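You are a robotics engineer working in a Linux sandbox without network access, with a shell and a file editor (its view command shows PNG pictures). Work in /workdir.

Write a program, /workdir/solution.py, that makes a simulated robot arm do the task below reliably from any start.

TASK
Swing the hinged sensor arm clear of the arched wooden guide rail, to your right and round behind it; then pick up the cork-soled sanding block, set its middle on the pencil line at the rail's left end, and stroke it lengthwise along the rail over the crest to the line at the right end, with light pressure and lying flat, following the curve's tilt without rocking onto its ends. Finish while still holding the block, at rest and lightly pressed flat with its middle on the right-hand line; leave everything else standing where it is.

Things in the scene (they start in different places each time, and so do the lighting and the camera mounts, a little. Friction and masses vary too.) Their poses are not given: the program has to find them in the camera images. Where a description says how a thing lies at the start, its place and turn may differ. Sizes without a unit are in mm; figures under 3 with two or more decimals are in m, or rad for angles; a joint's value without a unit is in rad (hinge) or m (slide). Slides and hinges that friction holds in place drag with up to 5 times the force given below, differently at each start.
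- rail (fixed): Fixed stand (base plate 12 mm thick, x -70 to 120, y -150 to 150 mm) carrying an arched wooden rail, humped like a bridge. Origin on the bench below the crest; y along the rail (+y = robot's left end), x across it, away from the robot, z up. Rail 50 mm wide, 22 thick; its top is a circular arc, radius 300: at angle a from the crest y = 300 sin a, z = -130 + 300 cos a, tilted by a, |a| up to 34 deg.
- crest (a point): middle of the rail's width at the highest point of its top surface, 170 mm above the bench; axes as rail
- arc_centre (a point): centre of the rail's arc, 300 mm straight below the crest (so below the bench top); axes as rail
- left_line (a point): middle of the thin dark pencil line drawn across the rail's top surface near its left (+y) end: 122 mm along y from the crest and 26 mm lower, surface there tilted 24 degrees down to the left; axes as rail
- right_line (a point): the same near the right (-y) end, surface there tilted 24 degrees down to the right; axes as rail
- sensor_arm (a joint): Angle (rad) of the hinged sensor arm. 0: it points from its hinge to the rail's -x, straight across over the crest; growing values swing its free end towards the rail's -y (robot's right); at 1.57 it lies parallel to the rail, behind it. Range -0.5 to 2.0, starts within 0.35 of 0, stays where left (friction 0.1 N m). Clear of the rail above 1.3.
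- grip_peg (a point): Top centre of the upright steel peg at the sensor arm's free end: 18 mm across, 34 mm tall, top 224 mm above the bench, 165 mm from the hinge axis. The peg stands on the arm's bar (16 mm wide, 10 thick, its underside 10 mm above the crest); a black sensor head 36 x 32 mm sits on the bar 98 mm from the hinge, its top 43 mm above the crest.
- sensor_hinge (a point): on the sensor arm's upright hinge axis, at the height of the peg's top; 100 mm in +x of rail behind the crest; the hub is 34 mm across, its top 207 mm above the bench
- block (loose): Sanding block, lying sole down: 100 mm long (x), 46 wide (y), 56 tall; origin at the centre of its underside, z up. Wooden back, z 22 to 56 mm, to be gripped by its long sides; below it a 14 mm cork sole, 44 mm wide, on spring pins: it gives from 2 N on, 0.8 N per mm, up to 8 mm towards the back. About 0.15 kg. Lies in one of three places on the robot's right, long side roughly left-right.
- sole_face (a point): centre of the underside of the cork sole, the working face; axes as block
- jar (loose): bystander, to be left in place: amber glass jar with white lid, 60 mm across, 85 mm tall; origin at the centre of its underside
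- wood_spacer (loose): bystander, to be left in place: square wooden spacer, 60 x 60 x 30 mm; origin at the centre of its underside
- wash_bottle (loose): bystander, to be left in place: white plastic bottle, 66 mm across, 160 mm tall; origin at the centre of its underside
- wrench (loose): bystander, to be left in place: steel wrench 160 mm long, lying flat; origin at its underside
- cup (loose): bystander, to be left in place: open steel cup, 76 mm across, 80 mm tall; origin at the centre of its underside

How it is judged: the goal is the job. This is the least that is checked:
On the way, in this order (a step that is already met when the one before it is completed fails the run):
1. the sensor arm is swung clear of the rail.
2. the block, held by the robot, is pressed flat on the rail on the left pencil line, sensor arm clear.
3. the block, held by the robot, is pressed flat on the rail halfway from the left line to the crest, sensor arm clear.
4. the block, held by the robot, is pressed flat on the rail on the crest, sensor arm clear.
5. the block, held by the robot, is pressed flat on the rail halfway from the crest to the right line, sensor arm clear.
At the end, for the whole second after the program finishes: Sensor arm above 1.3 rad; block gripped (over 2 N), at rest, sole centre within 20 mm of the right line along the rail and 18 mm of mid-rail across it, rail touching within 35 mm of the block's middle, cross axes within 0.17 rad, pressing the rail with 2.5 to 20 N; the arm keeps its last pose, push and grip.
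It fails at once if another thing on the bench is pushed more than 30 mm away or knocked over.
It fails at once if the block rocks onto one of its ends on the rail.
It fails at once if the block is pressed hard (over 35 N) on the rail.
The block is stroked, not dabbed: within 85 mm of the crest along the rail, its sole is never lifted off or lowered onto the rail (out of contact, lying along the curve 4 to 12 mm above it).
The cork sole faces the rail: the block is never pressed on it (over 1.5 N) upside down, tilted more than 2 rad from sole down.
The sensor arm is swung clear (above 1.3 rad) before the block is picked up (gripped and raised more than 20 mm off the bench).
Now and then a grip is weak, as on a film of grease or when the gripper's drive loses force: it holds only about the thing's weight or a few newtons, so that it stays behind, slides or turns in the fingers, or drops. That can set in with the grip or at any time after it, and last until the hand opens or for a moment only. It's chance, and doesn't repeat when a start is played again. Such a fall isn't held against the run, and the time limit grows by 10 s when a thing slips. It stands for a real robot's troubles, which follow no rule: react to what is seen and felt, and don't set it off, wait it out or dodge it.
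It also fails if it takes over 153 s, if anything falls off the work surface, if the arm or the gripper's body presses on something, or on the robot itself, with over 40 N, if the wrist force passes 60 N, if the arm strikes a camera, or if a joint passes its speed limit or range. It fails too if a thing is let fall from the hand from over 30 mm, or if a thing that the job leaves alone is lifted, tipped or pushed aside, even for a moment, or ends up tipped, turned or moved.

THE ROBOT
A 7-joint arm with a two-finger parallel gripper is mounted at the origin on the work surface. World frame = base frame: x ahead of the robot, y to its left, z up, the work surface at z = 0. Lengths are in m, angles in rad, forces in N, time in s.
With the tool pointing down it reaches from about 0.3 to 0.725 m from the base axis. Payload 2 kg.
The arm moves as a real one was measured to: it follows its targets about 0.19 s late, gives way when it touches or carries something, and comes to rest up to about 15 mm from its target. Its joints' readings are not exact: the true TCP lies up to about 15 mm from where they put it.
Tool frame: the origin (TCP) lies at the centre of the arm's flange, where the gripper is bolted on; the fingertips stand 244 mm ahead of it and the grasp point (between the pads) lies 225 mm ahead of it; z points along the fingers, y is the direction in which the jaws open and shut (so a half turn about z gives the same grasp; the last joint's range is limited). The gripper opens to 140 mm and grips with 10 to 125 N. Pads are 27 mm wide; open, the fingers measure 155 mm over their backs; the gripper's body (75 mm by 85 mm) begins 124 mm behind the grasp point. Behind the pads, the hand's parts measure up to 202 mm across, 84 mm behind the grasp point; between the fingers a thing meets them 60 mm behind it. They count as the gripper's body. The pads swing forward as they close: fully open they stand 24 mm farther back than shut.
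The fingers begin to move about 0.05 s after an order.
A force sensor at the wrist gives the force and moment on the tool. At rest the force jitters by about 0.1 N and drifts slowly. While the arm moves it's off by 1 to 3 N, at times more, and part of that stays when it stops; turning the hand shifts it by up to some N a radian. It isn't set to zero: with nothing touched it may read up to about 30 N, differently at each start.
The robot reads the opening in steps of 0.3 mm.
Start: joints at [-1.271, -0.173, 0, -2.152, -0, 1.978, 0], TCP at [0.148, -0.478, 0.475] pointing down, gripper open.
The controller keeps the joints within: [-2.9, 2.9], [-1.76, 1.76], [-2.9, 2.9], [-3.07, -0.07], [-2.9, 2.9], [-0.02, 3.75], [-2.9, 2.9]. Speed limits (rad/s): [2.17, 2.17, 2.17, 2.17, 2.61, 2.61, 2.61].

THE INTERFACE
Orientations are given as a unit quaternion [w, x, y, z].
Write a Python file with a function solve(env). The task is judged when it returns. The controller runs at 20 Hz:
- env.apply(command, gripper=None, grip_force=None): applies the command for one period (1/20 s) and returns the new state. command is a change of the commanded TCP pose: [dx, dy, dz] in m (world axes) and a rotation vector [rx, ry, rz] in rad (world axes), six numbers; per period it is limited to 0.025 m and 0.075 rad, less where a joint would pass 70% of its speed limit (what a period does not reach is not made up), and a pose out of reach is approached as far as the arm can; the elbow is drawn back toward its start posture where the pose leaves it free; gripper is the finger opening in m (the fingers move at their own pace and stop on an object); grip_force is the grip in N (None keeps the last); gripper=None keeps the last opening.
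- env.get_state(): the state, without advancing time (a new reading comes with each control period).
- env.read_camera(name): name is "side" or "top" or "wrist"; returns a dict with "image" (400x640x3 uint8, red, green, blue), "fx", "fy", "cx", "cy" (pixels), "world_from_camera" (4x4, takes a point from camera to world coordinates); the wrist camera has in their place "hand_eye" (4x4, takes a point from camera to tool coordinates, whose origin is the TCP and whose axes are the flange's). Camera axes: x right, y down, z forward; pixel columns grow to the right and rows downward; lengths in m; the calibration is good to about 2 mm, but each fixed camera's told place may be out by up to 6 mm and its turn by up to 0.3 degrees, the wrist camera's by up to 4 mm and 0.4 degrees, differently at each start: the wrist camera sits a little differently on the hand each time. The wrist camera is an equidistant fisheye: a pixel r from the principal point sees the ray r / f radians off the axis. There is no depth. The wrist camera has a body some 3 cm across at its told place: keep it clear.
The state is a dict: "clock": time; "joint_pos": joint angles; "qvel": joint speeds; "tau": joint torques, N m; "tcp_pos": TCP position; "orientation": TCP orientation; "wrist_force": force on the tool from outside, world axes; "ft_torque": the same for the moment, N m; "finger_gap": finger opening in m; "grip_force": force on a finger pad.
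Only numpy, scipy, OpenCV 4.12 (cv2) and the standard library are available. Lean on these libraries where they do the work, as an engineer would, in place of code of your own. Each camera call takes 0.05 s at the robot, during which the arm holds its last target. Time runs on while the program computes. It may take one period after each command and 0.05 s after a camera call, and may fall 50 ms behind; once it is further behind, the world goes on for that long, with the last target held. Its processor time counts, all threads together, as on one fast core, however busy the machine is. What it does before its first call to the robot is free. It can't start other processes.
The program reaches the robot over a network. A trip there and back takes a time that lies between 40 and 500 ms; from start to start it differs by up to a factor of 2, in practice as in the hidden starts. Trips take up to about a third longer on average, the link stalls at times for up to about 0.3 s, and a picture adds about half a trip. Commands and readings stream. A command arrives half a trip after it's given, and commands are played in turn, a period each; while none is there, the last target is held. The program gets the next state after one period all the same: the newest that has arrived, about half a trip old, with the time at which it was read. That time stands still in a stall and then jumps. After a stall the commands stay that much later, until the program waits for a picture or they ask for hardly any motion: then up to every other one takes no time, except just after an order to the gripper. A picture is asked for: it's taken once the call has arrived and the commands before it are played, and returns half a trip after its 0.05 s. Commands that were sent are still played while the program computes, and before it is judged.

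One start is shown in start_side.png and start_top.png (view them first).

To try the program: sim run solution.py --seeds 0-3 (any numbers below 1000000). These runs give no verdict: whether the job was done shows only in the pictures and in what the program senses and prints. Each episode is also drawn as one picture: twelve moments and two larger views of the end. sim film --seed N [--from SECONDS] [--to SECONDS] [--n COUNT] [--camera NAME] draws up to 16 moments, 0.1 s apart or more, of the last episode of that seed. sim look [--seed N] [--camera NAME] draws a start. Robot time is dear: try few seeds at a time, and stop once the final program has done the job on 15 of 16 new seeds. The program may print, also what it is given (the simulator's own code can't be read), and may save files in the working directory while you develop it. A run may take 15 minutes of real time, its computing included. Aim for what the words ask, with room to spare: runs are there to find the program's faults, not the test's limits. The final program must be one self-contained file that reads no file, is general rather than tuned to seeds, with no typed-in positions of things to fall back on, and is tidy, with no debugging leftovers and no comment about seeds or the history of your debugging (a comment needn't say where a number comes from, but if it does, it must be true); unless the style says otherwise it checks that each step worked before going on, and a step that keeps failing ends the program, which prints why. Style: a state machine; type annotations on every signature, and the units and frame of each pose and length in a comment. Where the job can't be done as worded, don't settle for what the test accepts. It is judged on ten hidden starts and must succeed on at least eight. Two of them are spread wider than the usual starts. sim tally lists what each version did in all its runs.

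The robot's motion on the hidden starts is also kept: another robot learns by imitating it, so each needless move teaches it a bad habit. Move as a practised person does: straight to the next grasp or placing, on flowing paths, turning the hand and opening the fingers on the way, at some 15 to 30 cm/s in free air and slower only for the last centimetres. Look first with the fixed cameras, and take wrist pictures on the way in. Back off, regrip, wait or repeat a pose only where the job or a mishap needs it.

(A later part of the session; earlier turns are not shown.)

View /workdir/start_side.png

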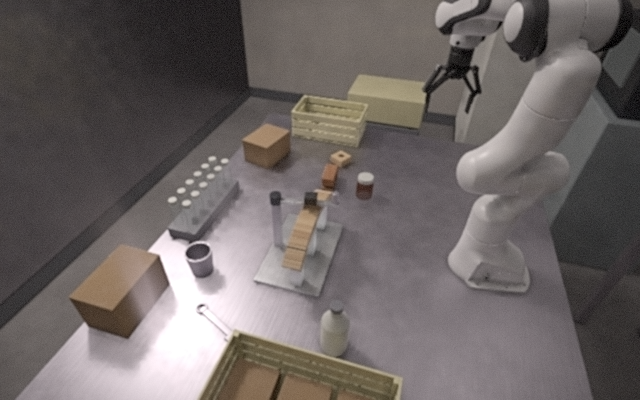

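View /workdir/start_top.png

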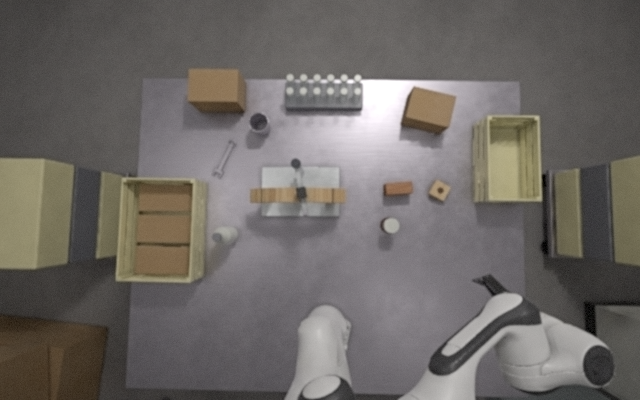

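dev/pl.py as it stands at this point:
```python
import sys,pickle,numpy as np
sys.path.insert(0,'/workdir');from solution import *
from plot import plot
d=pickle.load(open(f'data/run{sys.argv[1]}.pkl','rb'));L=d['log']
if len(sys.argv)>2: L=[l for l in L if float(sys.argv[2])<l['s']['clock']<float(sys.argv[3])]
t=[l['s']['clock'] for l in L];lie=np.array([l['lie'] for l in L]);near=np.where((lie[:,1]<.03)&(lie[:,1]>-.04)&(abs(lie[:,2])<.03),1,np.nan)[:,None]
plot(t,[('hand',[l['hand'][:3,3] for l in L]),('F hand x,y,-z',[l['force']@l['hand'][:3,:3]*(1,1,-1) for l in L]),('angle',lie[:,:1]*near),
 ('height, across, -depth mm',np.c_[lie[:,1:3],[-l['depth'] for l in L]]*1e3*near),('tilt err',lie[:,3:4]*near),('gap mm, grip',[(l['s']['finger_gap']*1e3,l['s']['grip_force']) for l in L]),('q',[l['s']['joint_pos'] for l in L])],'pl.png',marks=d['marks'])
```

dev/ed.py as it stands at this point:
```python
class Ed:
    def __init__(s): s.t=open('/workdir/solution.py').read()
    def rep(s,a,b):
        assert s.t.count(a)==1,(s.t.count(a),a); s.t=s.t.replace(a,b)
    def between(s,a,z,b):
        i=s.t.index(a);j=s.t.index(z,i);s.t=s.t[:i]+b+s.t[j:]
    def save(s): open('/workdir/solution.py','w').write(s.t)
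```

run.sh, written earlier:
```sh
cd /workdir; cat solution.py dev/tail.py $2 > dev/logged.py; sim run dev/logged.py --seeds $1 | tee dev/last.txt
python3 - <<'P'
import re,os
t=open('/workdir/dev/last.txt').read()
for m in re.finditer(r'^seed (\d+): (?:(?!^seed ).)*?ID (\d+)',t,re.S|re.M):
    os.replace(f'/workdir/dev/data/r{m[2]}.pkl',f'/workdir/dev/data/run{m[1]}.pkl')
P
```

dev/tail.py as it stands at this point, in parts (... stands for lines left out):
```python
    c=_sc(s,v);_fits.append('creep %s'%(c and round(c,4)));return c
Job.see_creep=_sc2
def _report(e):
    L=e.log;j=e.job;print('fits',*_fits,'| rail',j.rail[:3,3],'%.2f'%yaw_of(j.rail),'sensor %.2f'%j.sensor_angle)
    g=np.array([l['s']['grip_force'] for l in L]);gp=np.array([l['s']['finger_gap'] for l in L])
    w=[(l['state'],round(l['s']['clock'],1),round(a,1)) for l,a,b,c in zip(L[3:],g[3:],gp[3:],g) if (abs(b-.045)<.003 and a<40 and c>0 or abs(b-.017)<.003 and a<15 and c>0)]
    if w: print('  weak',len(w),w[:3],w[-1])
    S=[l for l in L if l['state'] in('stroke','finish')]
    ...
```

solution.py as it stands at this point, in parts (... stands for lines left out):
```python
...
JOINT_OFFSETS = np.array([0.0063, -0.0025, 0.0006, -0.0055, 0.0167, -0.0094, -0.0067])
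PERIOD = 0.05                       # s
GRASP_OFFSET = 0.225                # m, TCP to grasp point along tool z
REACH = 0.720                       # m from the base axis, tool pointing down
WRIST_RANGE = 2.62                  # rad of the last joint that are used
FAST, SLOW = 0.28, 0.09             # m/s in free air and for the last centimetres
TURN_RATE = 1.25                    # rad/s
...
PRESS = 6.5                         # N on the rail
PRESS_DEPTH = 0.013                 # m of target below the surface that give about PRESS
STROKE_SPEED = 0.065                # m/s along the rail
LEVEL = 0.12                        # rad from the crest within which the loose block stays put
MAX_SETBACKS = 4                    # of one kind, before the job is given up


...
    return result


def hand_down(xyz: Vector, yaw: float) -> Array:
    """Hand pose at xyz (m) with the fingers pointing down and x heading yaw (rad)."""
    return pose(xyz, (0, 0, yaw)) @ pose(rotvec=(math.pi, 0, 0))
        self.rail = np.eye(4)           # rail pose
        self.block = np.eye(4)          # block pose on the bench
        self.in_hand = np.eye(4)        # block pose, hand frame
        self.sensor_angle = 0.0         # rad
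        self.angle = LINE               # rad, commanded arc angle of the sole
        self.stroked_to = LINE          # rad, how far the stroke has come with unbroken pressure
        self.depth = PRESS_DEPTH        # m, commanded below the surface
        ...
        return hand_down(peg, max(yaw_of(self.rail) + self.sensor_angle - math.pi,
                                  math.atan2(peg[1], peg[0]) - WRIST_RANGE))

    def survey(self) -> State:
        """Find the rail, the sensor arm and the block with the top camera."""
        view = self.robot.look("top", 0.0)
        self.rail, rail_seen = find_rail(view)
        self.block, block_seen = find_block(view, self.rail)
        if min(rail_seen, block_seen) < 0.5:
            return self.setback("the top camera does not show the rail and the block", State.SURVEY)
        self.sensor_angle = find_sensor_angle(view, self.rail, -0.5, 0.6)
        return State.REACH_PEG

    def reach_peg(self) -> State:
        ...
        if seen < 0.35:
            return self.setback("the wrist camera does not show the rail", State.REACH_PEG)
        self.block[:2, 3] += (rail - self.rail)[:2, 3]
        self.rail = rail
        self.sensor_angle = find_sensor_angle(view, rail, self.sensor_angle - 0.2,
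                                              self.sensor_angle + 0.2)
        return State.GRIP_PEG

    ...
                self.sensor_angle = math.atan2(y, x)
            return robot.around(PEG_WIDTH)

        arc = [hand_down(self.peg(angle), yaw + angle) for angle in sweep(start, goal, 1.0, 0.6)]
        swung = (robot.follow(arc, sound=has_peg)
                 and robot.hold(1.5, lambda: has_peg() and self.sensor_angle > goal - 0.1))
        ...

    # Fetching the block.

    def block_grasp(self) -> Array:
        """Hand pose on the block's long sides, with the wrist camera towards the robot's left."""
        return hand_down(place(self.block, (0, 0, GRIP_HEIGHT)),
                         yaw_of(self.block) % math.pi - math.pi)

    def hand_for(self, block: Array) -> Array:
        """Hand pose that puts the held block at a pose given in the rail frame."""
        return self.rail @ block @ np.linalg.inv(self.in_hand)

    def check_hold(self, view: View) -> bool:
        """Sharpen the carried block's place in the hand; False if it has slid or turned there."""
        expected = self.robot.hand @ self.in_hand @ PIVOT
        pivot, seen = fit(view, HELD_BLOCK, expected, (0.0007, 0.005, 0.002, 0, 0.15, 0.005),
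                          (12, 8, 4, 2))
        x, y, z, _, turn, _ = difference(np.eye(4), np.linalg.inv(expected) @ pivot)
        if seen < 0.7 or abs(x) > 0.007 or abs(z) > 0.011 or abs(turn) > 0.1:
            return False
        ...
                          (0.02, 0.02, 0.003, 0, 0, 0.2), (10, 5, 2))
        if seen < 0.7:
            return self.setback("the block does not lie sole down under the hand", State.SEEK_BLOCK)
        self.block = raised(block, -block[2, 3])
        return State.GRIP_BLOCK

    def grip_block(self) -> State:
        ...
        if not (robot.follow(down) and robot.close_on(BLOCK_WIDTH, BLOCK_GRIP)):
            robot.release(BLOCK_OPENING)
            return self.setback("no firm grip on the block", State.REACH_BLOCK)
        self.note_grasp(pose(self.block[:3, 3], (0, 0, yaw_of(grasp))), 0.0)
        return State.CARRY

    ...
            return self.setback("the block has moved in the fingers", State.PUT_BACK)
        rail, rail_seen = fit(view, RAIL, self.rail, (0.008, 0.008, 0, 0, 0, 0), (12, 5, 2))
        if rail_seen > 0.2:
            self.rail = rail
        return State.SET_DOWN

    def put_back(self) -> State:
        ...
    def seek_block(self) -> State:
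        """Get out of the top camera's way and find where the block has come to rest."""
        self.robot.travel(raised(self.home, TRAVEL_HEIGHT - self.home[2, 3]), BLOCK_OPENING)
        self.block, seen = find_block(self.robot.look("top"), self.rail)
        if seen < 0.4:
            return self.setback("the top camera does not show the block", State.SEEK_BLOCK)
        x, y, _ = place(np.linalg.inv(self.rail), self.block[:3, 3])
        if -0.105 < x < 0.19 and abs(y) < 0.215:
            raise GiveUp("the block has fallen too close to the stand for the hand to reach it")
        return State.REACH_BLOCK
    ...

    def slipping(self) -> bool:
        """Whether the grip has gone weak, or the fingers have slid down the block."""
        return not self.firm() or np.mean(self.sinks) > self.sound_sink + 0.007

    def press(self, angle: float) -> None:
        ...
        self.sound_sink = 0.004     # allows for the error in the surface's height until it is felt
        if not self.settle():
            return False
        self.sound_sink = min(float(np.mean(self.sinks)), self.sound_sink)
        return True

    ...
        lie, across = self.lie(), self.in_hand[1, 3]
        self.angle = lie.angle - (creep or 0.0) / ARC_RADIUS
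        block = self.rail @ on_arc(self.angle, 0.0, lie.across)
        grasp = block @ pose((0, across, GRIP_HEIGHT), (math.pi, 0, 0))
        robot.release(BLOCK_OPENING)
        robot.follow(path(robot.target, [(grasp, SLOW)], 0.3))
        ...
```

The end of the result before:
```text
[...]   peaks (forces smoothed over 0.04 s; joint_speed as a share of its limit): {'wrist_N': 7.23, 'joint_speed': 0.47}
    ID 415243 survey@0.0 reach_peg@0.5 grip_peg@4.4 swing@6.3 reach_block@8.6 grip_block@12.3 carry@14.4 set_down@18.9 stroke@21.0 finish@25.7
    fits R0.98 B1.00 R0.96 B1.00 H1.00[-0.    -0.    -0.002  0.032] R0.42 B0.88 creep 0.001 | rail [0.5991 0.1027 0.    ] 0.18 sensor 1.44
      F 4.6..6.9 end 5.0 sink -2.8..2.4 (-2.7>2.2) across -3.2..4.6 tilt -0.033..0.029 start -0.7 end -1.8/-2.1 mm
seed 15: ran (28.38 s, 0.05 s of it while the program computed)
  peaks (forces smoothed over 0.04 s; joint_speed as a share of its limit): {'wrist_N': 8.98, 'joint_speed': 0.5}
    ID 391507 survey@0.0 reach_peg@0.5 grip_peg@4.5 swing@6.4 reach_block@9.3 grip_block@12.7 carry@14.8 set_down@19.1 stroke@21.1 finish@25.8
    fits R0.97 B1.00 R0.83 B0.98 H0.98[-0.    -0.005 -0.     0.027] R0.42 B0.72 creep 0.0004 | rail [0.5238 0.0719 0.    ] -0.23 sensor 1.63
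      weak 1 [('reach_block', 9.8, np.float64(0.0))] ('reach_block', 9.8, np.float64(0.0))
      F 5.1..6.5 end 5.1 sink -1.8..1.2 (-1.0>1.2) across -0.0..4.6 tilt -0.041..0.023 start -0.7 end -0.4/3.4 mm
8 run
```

```bash
cd /workdir/dev; cp data/run1[12].pkl old/; python3 pl.py 11 13 36; mv pl.png pl11.png; python3 pl.py 12 15 55; ls ../pics | tail -12
```

View /workdir/dev/pl11.png

View /workdir/dev/pl.png

```text
film_26_7.png
film_34_10.png
film_34_11.png
film_34_12.png
film_34_13.png
film_34_14.png
film_34_15.png
film_34_8.png
film_34_9.png
look_1.png
look_2.png
look_3.png
```

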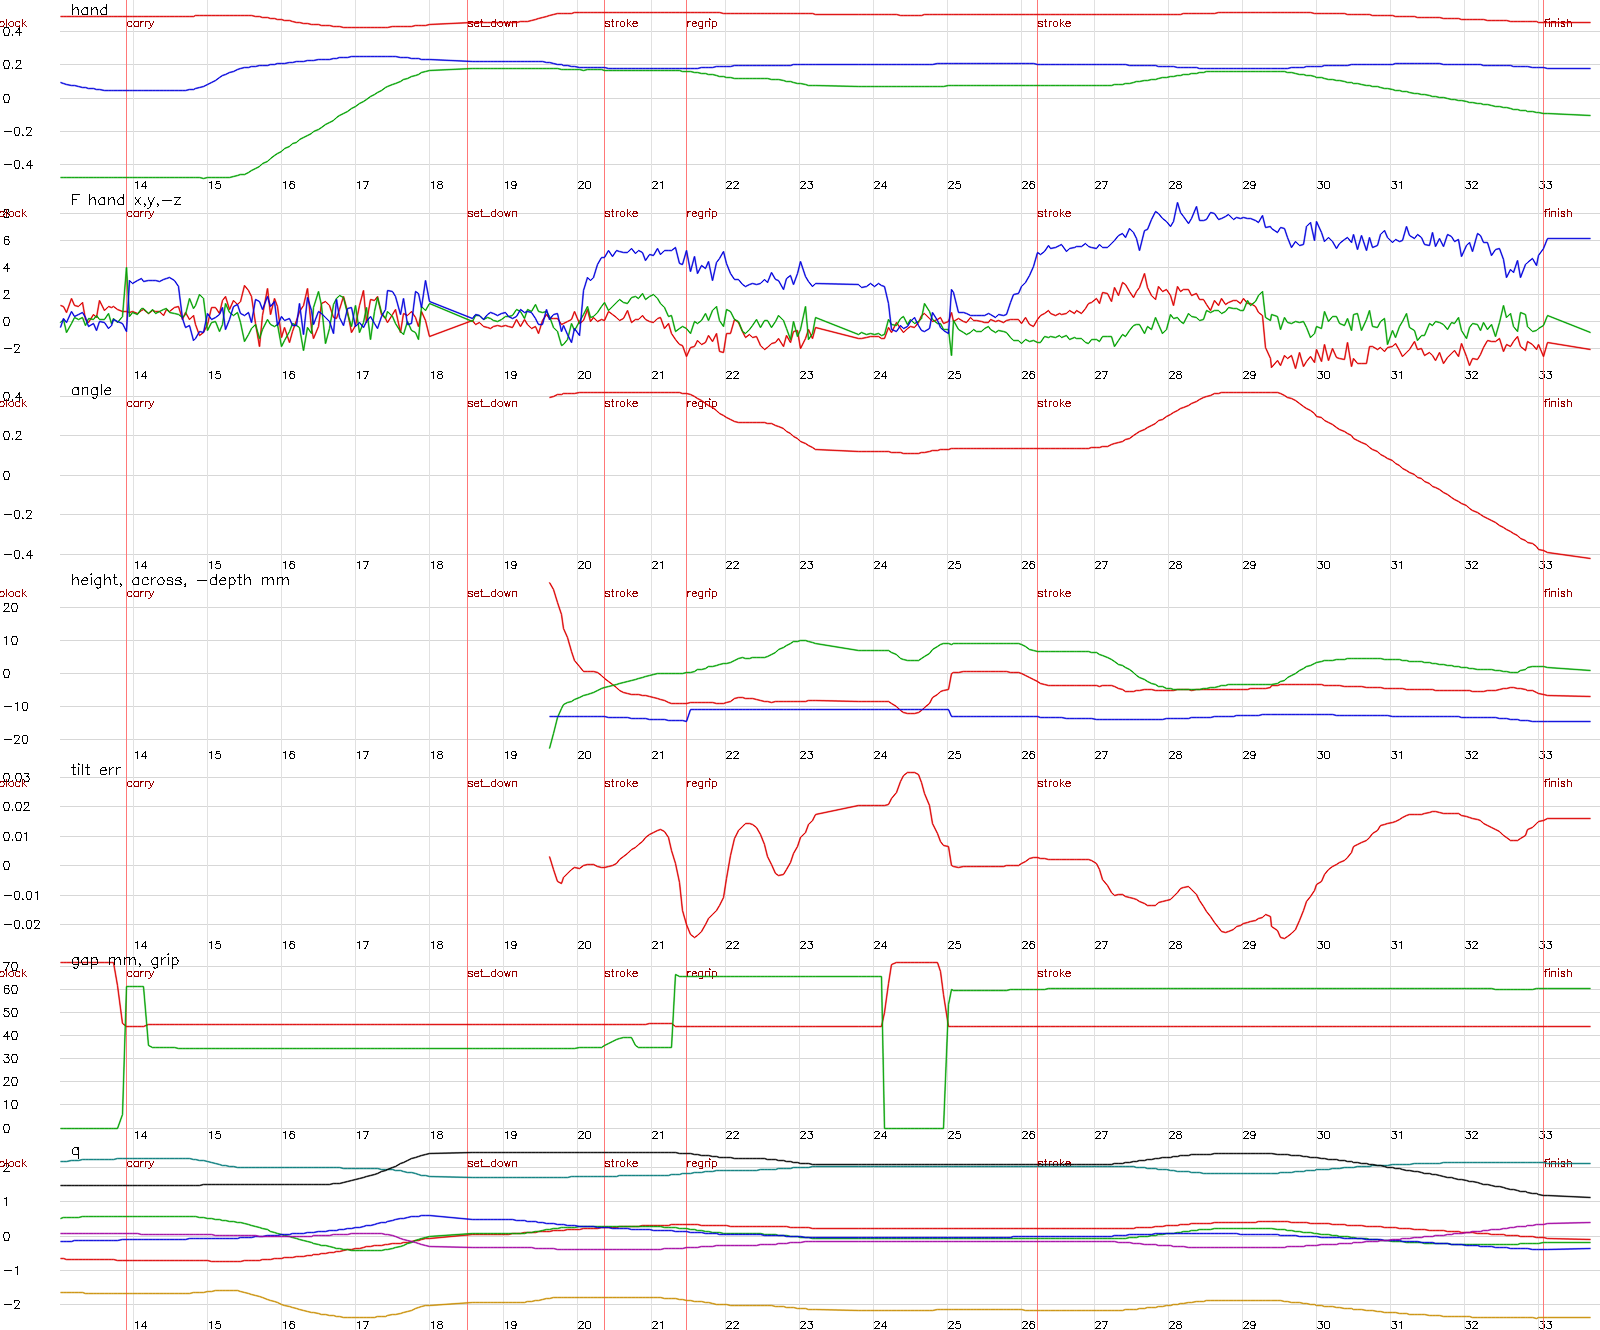

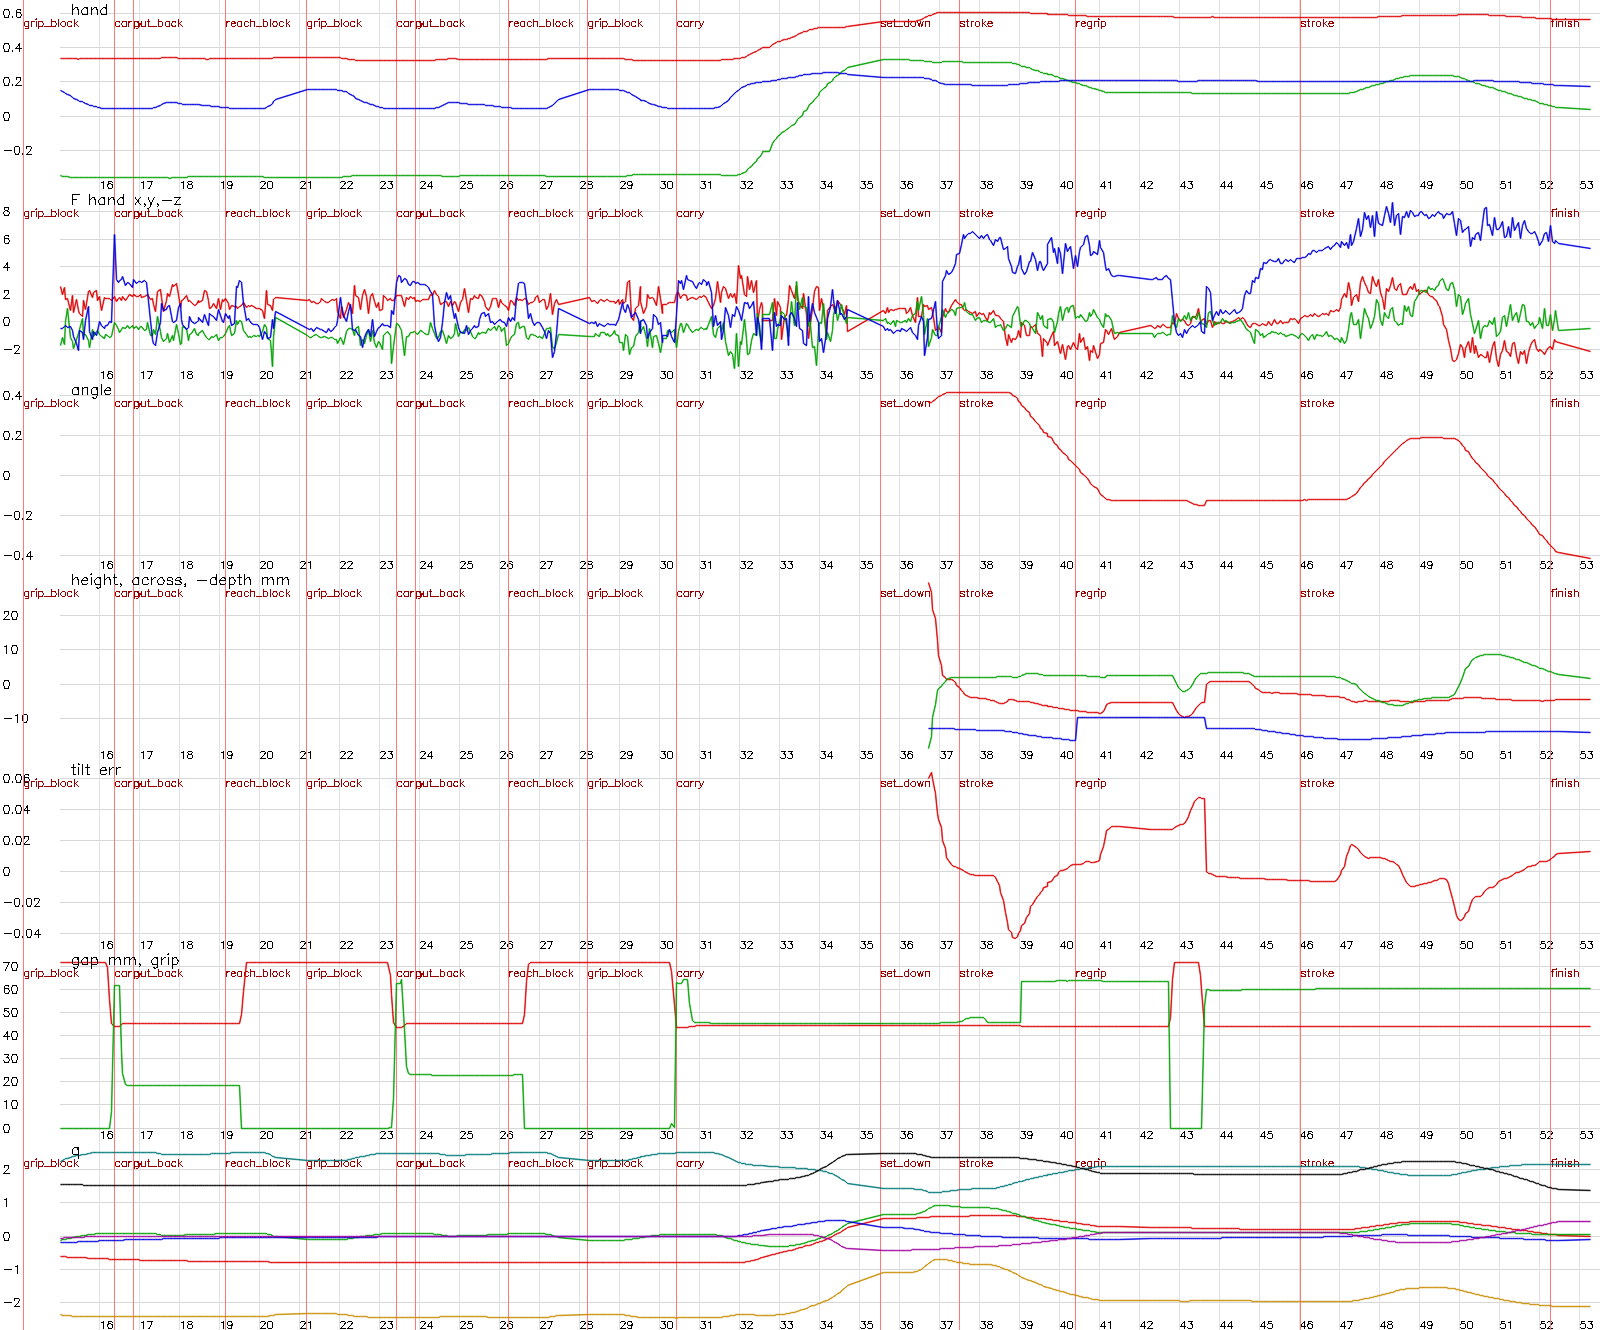

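```bash
cd /workdir/dev; python3 - <<'E'
from ed import Ed
e=Ed()
e.rep("REACH = 0.720                       # m from the base axis, tool pointing down\n","""REACH = 0.730                       # m from the base axis, tool upright at the peg's height
MAX_STRETCH = 0.690                 # m from shoulder to wrist with the elbow still well bent
""")
e.rep("MAX_SETBACKS = 4 ","MAX_SETBACKS = 5 ")
e.rep("LEVEL = 0.12 ","MAX_SINK = 0.010                    # m by which the fingers may slide down the block\nLEVEL = 0.12 ")
e.rep("def hand_down(",'''def stretch(hand: Array) -> float:
    """Least distance (m) from the shoulder to the wrist with which a hand pose can be reached."""
    wrist_offset, flange_length, _ = LINKS[-1]
    reach = place(hand, (0, 0, -GRASP_OFFSET - flange_length)) - (0, 0, LINKS[0][1])
    x, y, z = reach @ hand[:3, :3]
    return math.hypot(math.hypot(x, y) - wrist_offset, z)


def grip_on_block(lean: float) -> Array:
    """Hand pose (block frame) on the block's long sides, leaning (rad) towards the block's +x."""
    return pose((0, 0, GRIP_HEIGHT), (0, lean, 0)) @ pose(rotvec=(math.pi, 0, 0))


def hand_down(''')
e.rep("        self.sensor_angle = 0.0         # rad\n","        self.lean = 0.0                 # rad, of the hand on the block, to the right\n        self.sensor_angle = 0.0         # rad\n")
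e.rep('''    def survey(self)''','''    def on_peg(self, angle: float, yaw: float) -> Array:
        """Hand pose on the peg at a sensor angle and hand yaw (rad), reaching outwards if far."""
        peg = self.peg(angle)
        distance = math.hypot(peg[0], peg[1])
        lean = max(distance - REACH, 0.0) / (GRASP_OFFSET + LINKS[-1][1])   # rad
        axis = np.array([peg[1], -peg[0], 0.0]) / distance
        return nudged(hand_down(peg, yaw), np.r_[0, 0, 0, lean * axis])

    def survey(self)''')
e.rep("hand_down(self.peg(angle), yaw + angle) for","self.on_peg(angle, yaw + angle) for")
e.between("    def block_grasp","    def hand_for",'''    def block_grasp(self) -> Array:
        """Hand pose for picking up the block."""
        return self.block @ grip_on_block(self.lean)

    def note_block(self, block: Array) -> None:
        """Record the block's pose on the bench, with its x to the robot's right."""
        self.block = pose((*block[:2, 3], 0), (0, 0, yaw_of(block) % math.pi - math.pi))

    def choose_lean(self) -> None:
        """Lean the hand on the block as little as brings the left line within easy reach."""
        self.lean = min((lean for lean in np.arange(0, 0.35, 0.02)
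                         if stretch(self.rail @ on_arc(LINE) @ grip_on_block(lean)) < MAX_STRETCH),
                        default=0.35)

''')
e.rep('''        self.block, block_seen = find_block(view, self.rail)
''','''        block, block_seen = find_block(view, self.rail)
''')
e.rep('''        self.sensor_angle = find_sensor_angle(view, self.rail, -0.5, 0.6)
''','''        self.note_block(block)
        self.sensor_angle = find_sensor_angle(view, self.rail, -0.5, 0.7)
''')
e.rep('''        self.rail = rail
        self.sensor_angle''','''        self.rail = rail
        self.choose_lean()
        self.sensor_angle''')
e.rep("        self.block = raised(block, -block[2, 3])\n","        self.note_block(block)\n")
e.rep("self.note_grasp(pose(self.block[:3, 3], (0, 0, yaw_of(grasp))), 0.0)","self.note_grasp(self.block, 0.0)")
e.rep('''        self.block, seen = find_block(self.robot.look("top"), self.rail)
''','''        block, seen = find_block(self.robot.look("top"), self.rail)
''')
e.rep('''        x, y, _ = place(np.linalg.inv(self.rail), self.block[:3, 3])
''','''        self.note_block(block)
        x, y, _ = place(np.linalg.inv(self.rail), self.block[:3, 3])
''')
e.rep("grasp = block @ pose((0, across, GRIP_HEIGHT), (math.pi, 0, 0))","grasp = block @ grip_on_block(self.lean) @ pose((0, -across, 0))")
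e.rep("self.sound_sink + 0.007","self.sound_sink + MAX_SINK")
e.rep("min(float(np.mean(self.sinks)), self.sound_sink)","float(np.clip(np.mean(self.sinks), 0.0, self.sound_sink))")
e.save()
s=open('tail.py').read()
s=s.replace("'sensor %.2f'%j.sensor_angle)","'sensor %.2f lean %.2f q4 %.2f q7 %.2f'%(j.sensor_angle,j.lean,max(l['s']['joint_pos'][3] for l in L),max(l['s']['joint_pos'][6] for l in L)))")
s=s.replace("round(a,1)) for l,a,b,c in zip(L[3:],g[3:],gp[3:],g) if (","round(float(a),1)) for l,a,b,c in zip(L[3:],g[3:],gp[3:],g) if l['state']!='reach_block' and (").replace("a<40 and","a<55 and")
open('tail.py','w').write(s)
E
cat > inj_lean.py <<'E'
REACH=0.60
SWING_GOALS=(1.6,1.72)
Job.choose_lean=lambda s:setattr(s,'lean',0.3)
E
cat > inj_a.py <<'E'
# peg let go mid-swing; block left behind at the lift; look at the right line afterwards
_n={}
def _inject(e,c,g,f):
    st=e.marks[-1][1];_n[st]=_n.get(st,0)+1
    if st=='swing' and _n[st]==16: return c,0.06,f
    if st=='carry' and _n[st]==3: return c,0.06,f
    return c,g,f
_r=Job.run
def _run(s):
    _r(s);r=s.robot
    r.follow(path(r.target,[(s.hand_for(on_arc(-LINE,.04)),.1),(s.hand_for(on_arc(-LINE-.06,.04,-.055)@pose(rotvec=(0,.06,0))),.1)]))
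    v=r.look('wrist',.8);R,q=fit(v,RAIL,s.rail,(0.008,0.008,0,0,0,0),(12,5,2));print('rail seen from right',(np.linalg.inv(s.rail)@R)[:2,3],q)
Job.run=_run
E
cat > inj_b.py <<'E'
# first grasp pitched without the program knowing; a forced regrip late in the stroke
_g=Job.grip_block;_k=[0,0]
def _gb(s):
    _k[0]+=1
    if _k[0]>1: return _g(s)
    s.lean-=.16;r=_g(s);s.lean+=.16;s.in_hand=np.linalg.inv(grip_on_block(s.lean));return r
Job.grip_block=_gb
_s=Job.slipping
def _sl(s):
    if s.lie().angle<-.3 and not _k[1]: _k[1]=1;return True
    return _s(s)
Job.slipping=_sl
E
cat > inj_c.py <<'E'
# block dropped during the carry
_n={}
def _inject(e,c,g,f):
    st=e.marks[-1][1];_n[st]=_n.get(st,0)+1
    if st=='carry' and _n[st]==22: return c,0.06,f
    return c,g,f
E
cd ..; F="grep -v printed:"; bash dev/run.sh 16-17 dev/inj_lean.py | $F; bash dev/run.sh 18-19 dev/inj_a.py | $F;  bash dev/run.sh 20 dev/inj_b.py | $F;  bash dev/run.sh 21-22 dev/inj_c.py | $F
```

```text
seed 16: ran (28.52 s)
  peaks (forces smoothed over 0.04 s; joint_speed as a share of its limit): {'wrist_N': 6.59, 'joint_speed': 0.46}
    ID 394998 survey@0.0 reach_peg@0.5 grip_peg@4.2 swing@6.2 reach_block@8.8 grip_block@12.3 carry@14.6 set_down@19.2 stroke@21.3 finish@26.0
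    fits R0.98 B0.98 R0.94 B1.00 H1.00[-0.001 -0.001 -0.002 -0.065] R0.36 B0.77 creep 0.0013 | rail [0.5582 0.0763 0.    ] -0.08 sensor 1.51 lean 0.30 q4 -1.49 q7 2.55
      F 4.1..6.8 end 5.0 sink -2.1..2.2 (-1.9>2.2) across -4.8..9.9 tilt -0.044..0.023 start 0.7 end 1.5/-4.2 mm
seed 17: ran (28.82 s)
  peaks (forces smoothed over 0.04 s; joint_speed as a share of its limit): {'wrist_N': 9.32, 'joint_speed': 0.5}
    ID 422100 survey@0.0 reach_peg@0.5 grip_peg@4.4 swing@6.3 reach_block@9.4 grip_block@12.8 carry@15.0 set_down@19.3 stroke@21.4 finish@26.1
    fits R0.99 B1.00 R0.94 B1.00 H0.94[-0.    -0.001  0.001 -0.002] R0.33 B0.62 creep 0.0004 | rail [0.5506 0.0609 0.    ] -0.07 sensor 1.52 lean 0.30 q4 -1.79 q7 2.55
      F 4.4..6.0 end 5.5 sink 0.0..2.0 (0.5>0.9) across -4.5..10.0 tilt -0.038..0.021 start 1.0 end 2.1/-3.9 mm
seed 16 drawn, picture: /workdir/pics/film_36_16.png
seed 17 drawn, picture: /workdir/pics/film_36_17.png
2 run
seed 18: ran (44.74 s, 0.06 s of it while the program computed)
  peaks (forces smoothed over 0.04 s; joint_speed as a share of its limit): {'wrist_N': 7.73, 'joint_speed': 0.54}
    the peg did not come round with the hand; next: REACH_PEG
    the grip gave way on the way to the rail; next: PUT_BACK
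    lost the block; next: REACH_BLOCK
    rail seen from right [-0.0069  0.0026] 0.46774193548387094
    ID 404743 survey@0.0 reach_peg@0.5 grip_peg@4.7 swing@6.6 reach_peg@8.1 grip_peg@10.8 swing@12.7 reach_block@15.0 grip_block@19.0 carry@21.1 put_back@21.6 reach_block@21.9 grip_block@23.7 carry@25.8 set_down@31.0 stroke@33.0 finish@37.7
    fits R0.99 B1.00 R0.85 R0.78 B0.99 B1.00 H0.96[-0.    -0.001  0.001 -0.002] R0.38 B0.74 creep 0.0033 R0.47 | rail [0.5429 0.144  0.    ] -0.21 sensor 1.65 lean 0.00 q4 -1.19 q7 2.59
      weak 10 [('swing', 7.9, 0.3), ('swing', 8.0, 0.0), ('carry', 21.4, 20.3)] ('put_back', 21.7, 16.7)
      F -1.6..6.9 end -0.9 sink -34.8..3.6 (-2.8>-34.8) across -48.0..3.9 tilt -0.060..0.018 start -2.8 end -26.8/-48.0 mm
seed 19: ran (39.33 s, 0.05 s of it while the program computed)
  peaks (forces smoothed over 0.04 s; joint_speed as a share of its limit): {'wrist_N': 6.76, 'joint_speed': 0.53}
    the peg did not come round with the hand; next: REACH_PEG
    lost the block; next: REACH_BLOCK
    rail seen from right [-0.0003  0.0008] 0.46774193548387094
    ID 417661 survey@0.0 reach_peg@0.4 grip_peg@3.9 swing@5.8 reach_peg@7.2 grip_peg@9.8 swing@11.6 reach_block@14.0 grip_block@16.9 carry@19.0 reach_block@19.7 grip_block@21.4 carry@23.5 set_down@27.5 stroke@29.3 finish@34.0
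    fits R0.98 B1.00 R0.87 R0.94 B1.00 B1.00 H1.00[ 0.    -0.003 -0.004 -0.001] R0.30 B0.80 creep 0.0017 R0.47 | rail [0.4912 0.026  0.    ] -0.23 sensor 1.63 lean 0.00 q4 -1.74 q7 2.58
      weak 1 [('swing', 7.1, 0.0)] ('swing', 7.1, 0.0)
      F -0.9..7.3 end -0.5 sink -36.1..0.4 (-1.7>-36.0) across -50.0..5.0 tilt -0.040..0.024 start 0.7 end -28.2/-50.0 mm
seed 18 drawn, picture: /workdir/pics/film_38_18.png
seed 19 drawn, picture: /workdir/pics/film_38_19.png
2 run
seed 20: ran (45.32 s, 0.07 s of it while the program computed)
  peaks (forces smoothed over 0.04 s; joint_speed as a share of its limit): {'wrist_N': 7.1, 'joint_speed': 0.54}
    the block has moved in the fingers; next: PUT_BACK
    the block does not stay pressed on the rail; next: REGRIP
    ID 416462 survey@0.0 reach_peg@0.4 grip_peg@3.7 swing@5.5 reach_block@8.1 grip_block@10.8 carry@12.8 put_back@16.8 reach_block@21.3 grip_block@23.1 carry@25.1 set_down@29.1 stroke@31.1 regrip@35.4 stroke@40.8 finish@43.0
    fits R0.98 B1.00 R0.97 B1.00 H0.94[-0.    -0.001 -0.001  0.111] B1.00 H0.94[ 0.    -0.001 -0.001 -0.006] R0.40 B0.67 creep 0.0017 B0.70 creep 0.0024 | rail [ 0.5001 -0.0273  0.    ] 0.01 sensor 1.63 lean 0.00 q4 -1.54 q7 2.50
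      weak 1 [('finish', 43.7, 40.3)] ('finish', 43.7, 40.3)
      F 5.3..7.1 end 5.9 sink -1.1..1.0 (-0.4>0.6) across -6.1..5.3 tilt -0.020..0.026 start 0.9 end -2.9/0.0 mm
seed 20 drawn, picture: /workdir/pics/film_39_20.png
1 run
seed 21: ran (41.58 s, 0.05 s of it while the program computed)
  peaks (forces smoothed over 0.04 s; joint_speed as a share of its limit): {'wrist_N': 9.03, 'joint_speed': 0.59}
    lost the block; next: SEEK_BLOCK
    ID 415928 survey@0.0 reach_peg@0.6 grip_peg@4.8 swing@6.8 reach_block@9.8 grip_block@13.9 carry@16.1 seek_block@18.0 reach_block@21.3 grip_block@24.4 carry@26.6 set_down@31.8 stroke@34.0 finish@38.6
    fits R0.97 B0.91 R0.85 B1.00 B1.00 B1.00 H0.79[-0.    -0.     0.002  0.037] R0.40 B0.79 creep 0.0008 | rail [0.5737 0.1087 0.    ] -0.20 sensor 1.62 lean 0.00 q4 -1.15 q7 2.57
      F 5.0..6.8 end 5.2 sink -1.7..1.0 (-1.3>0.9) across 0.4..4.2 tilt -0.050..0.022 start -2.4 end 0.3/0.8 mm
seed 22: ran (39.11 s, 0.05 s of it while the program computed)
  peaks (forces smoothed over 0.04 s; joint_speed as a share of its limit): {'wrist_N': 9.22, 'joint_speed': 0.5}
    lost the block; next: SEEK_BLOCK
    ID 388590 survey@0.0 reach_peg@0.4 grip_peg@4.4 swing@6.5 reach_block@9.7 grip_block@13.6 carry@15.7 seek_block@17.3 reach_block@20.6 grip_block@23.6 carry@25.6 set_down@30.2 stroke@32.1 finish@36.8
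    fits R0.94 B1.00 R0.94 B1.00 B1.00 B1.00 H0.98[-0.     0.    -0.002  0.015] R0.48 B0.84 creep 0.0026 | rail [0.5461 0.1453 0.    ] 0.09 sensor 1.64 lean 0.00 q4 -1.41 q7 2.56
      weak 1 [('carry', 17.1, 37.3)] ('carry', 17.1, 37.3)
      F 4.7..7.0 end 5.8 sink -2.2..1.2 (-1.3>1.0) across -1.4..4.4 tilt -0.039..0.028 start -1.1 end -2.9/-1.3 mm
seed 21 drawn, picture: /workdir/pics/film_41_21.png
seed 22 drawn, picture: /workdir/pics/film_41_22.png
2 run
```

View /workdir/pics/film_36_16.png

```bash
cd /workdir; sim film --seed 18 --from 18.5 --to 23 --n 12 --camera wrist; cd dev; python3 pl.py 18 0 40; python3 - <<'E'
import pickle,numpy as np,cv2
ims=[]
for s in (18,19,21):
    d=pickle.load(open(f'data/run{s}.pkl','rb'));ims.append(np.hstack([x['shot']['image'][...,::-1] for x in d['shots'] if x['state'] in('carry','finish')][:3]+[np.zeros((400,640,3),np.uint8)]*(s==21)))
cv2.imwrite('t.png',np.vstack(ims))
E
```

View /workdir/dev/t.png

View /workdir/dev/pl.png

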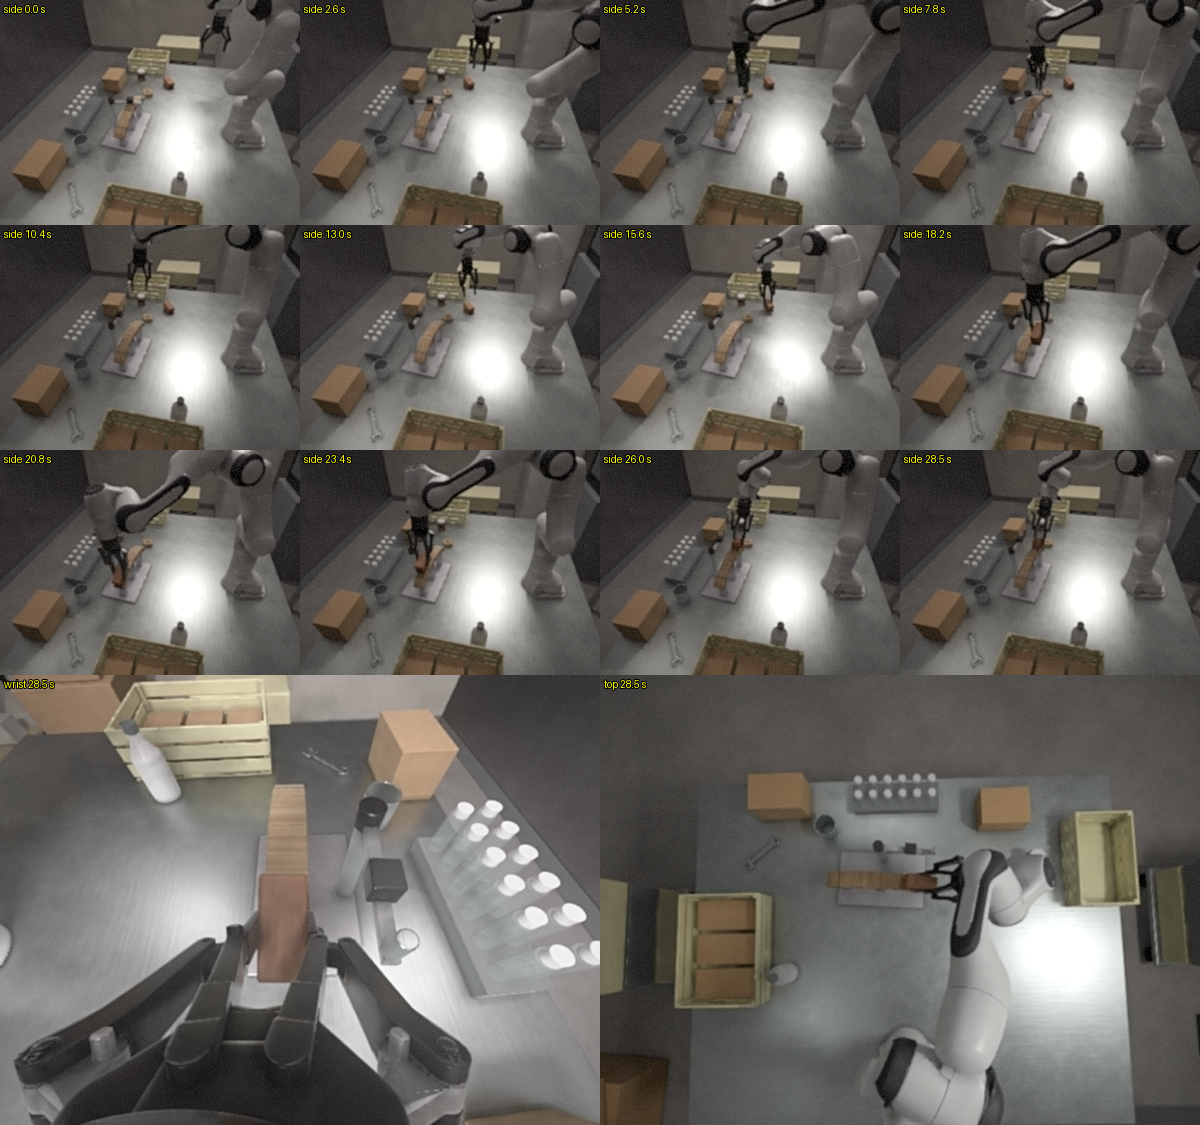

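```text
picture: /workdir/pics/part_0_18.png
```

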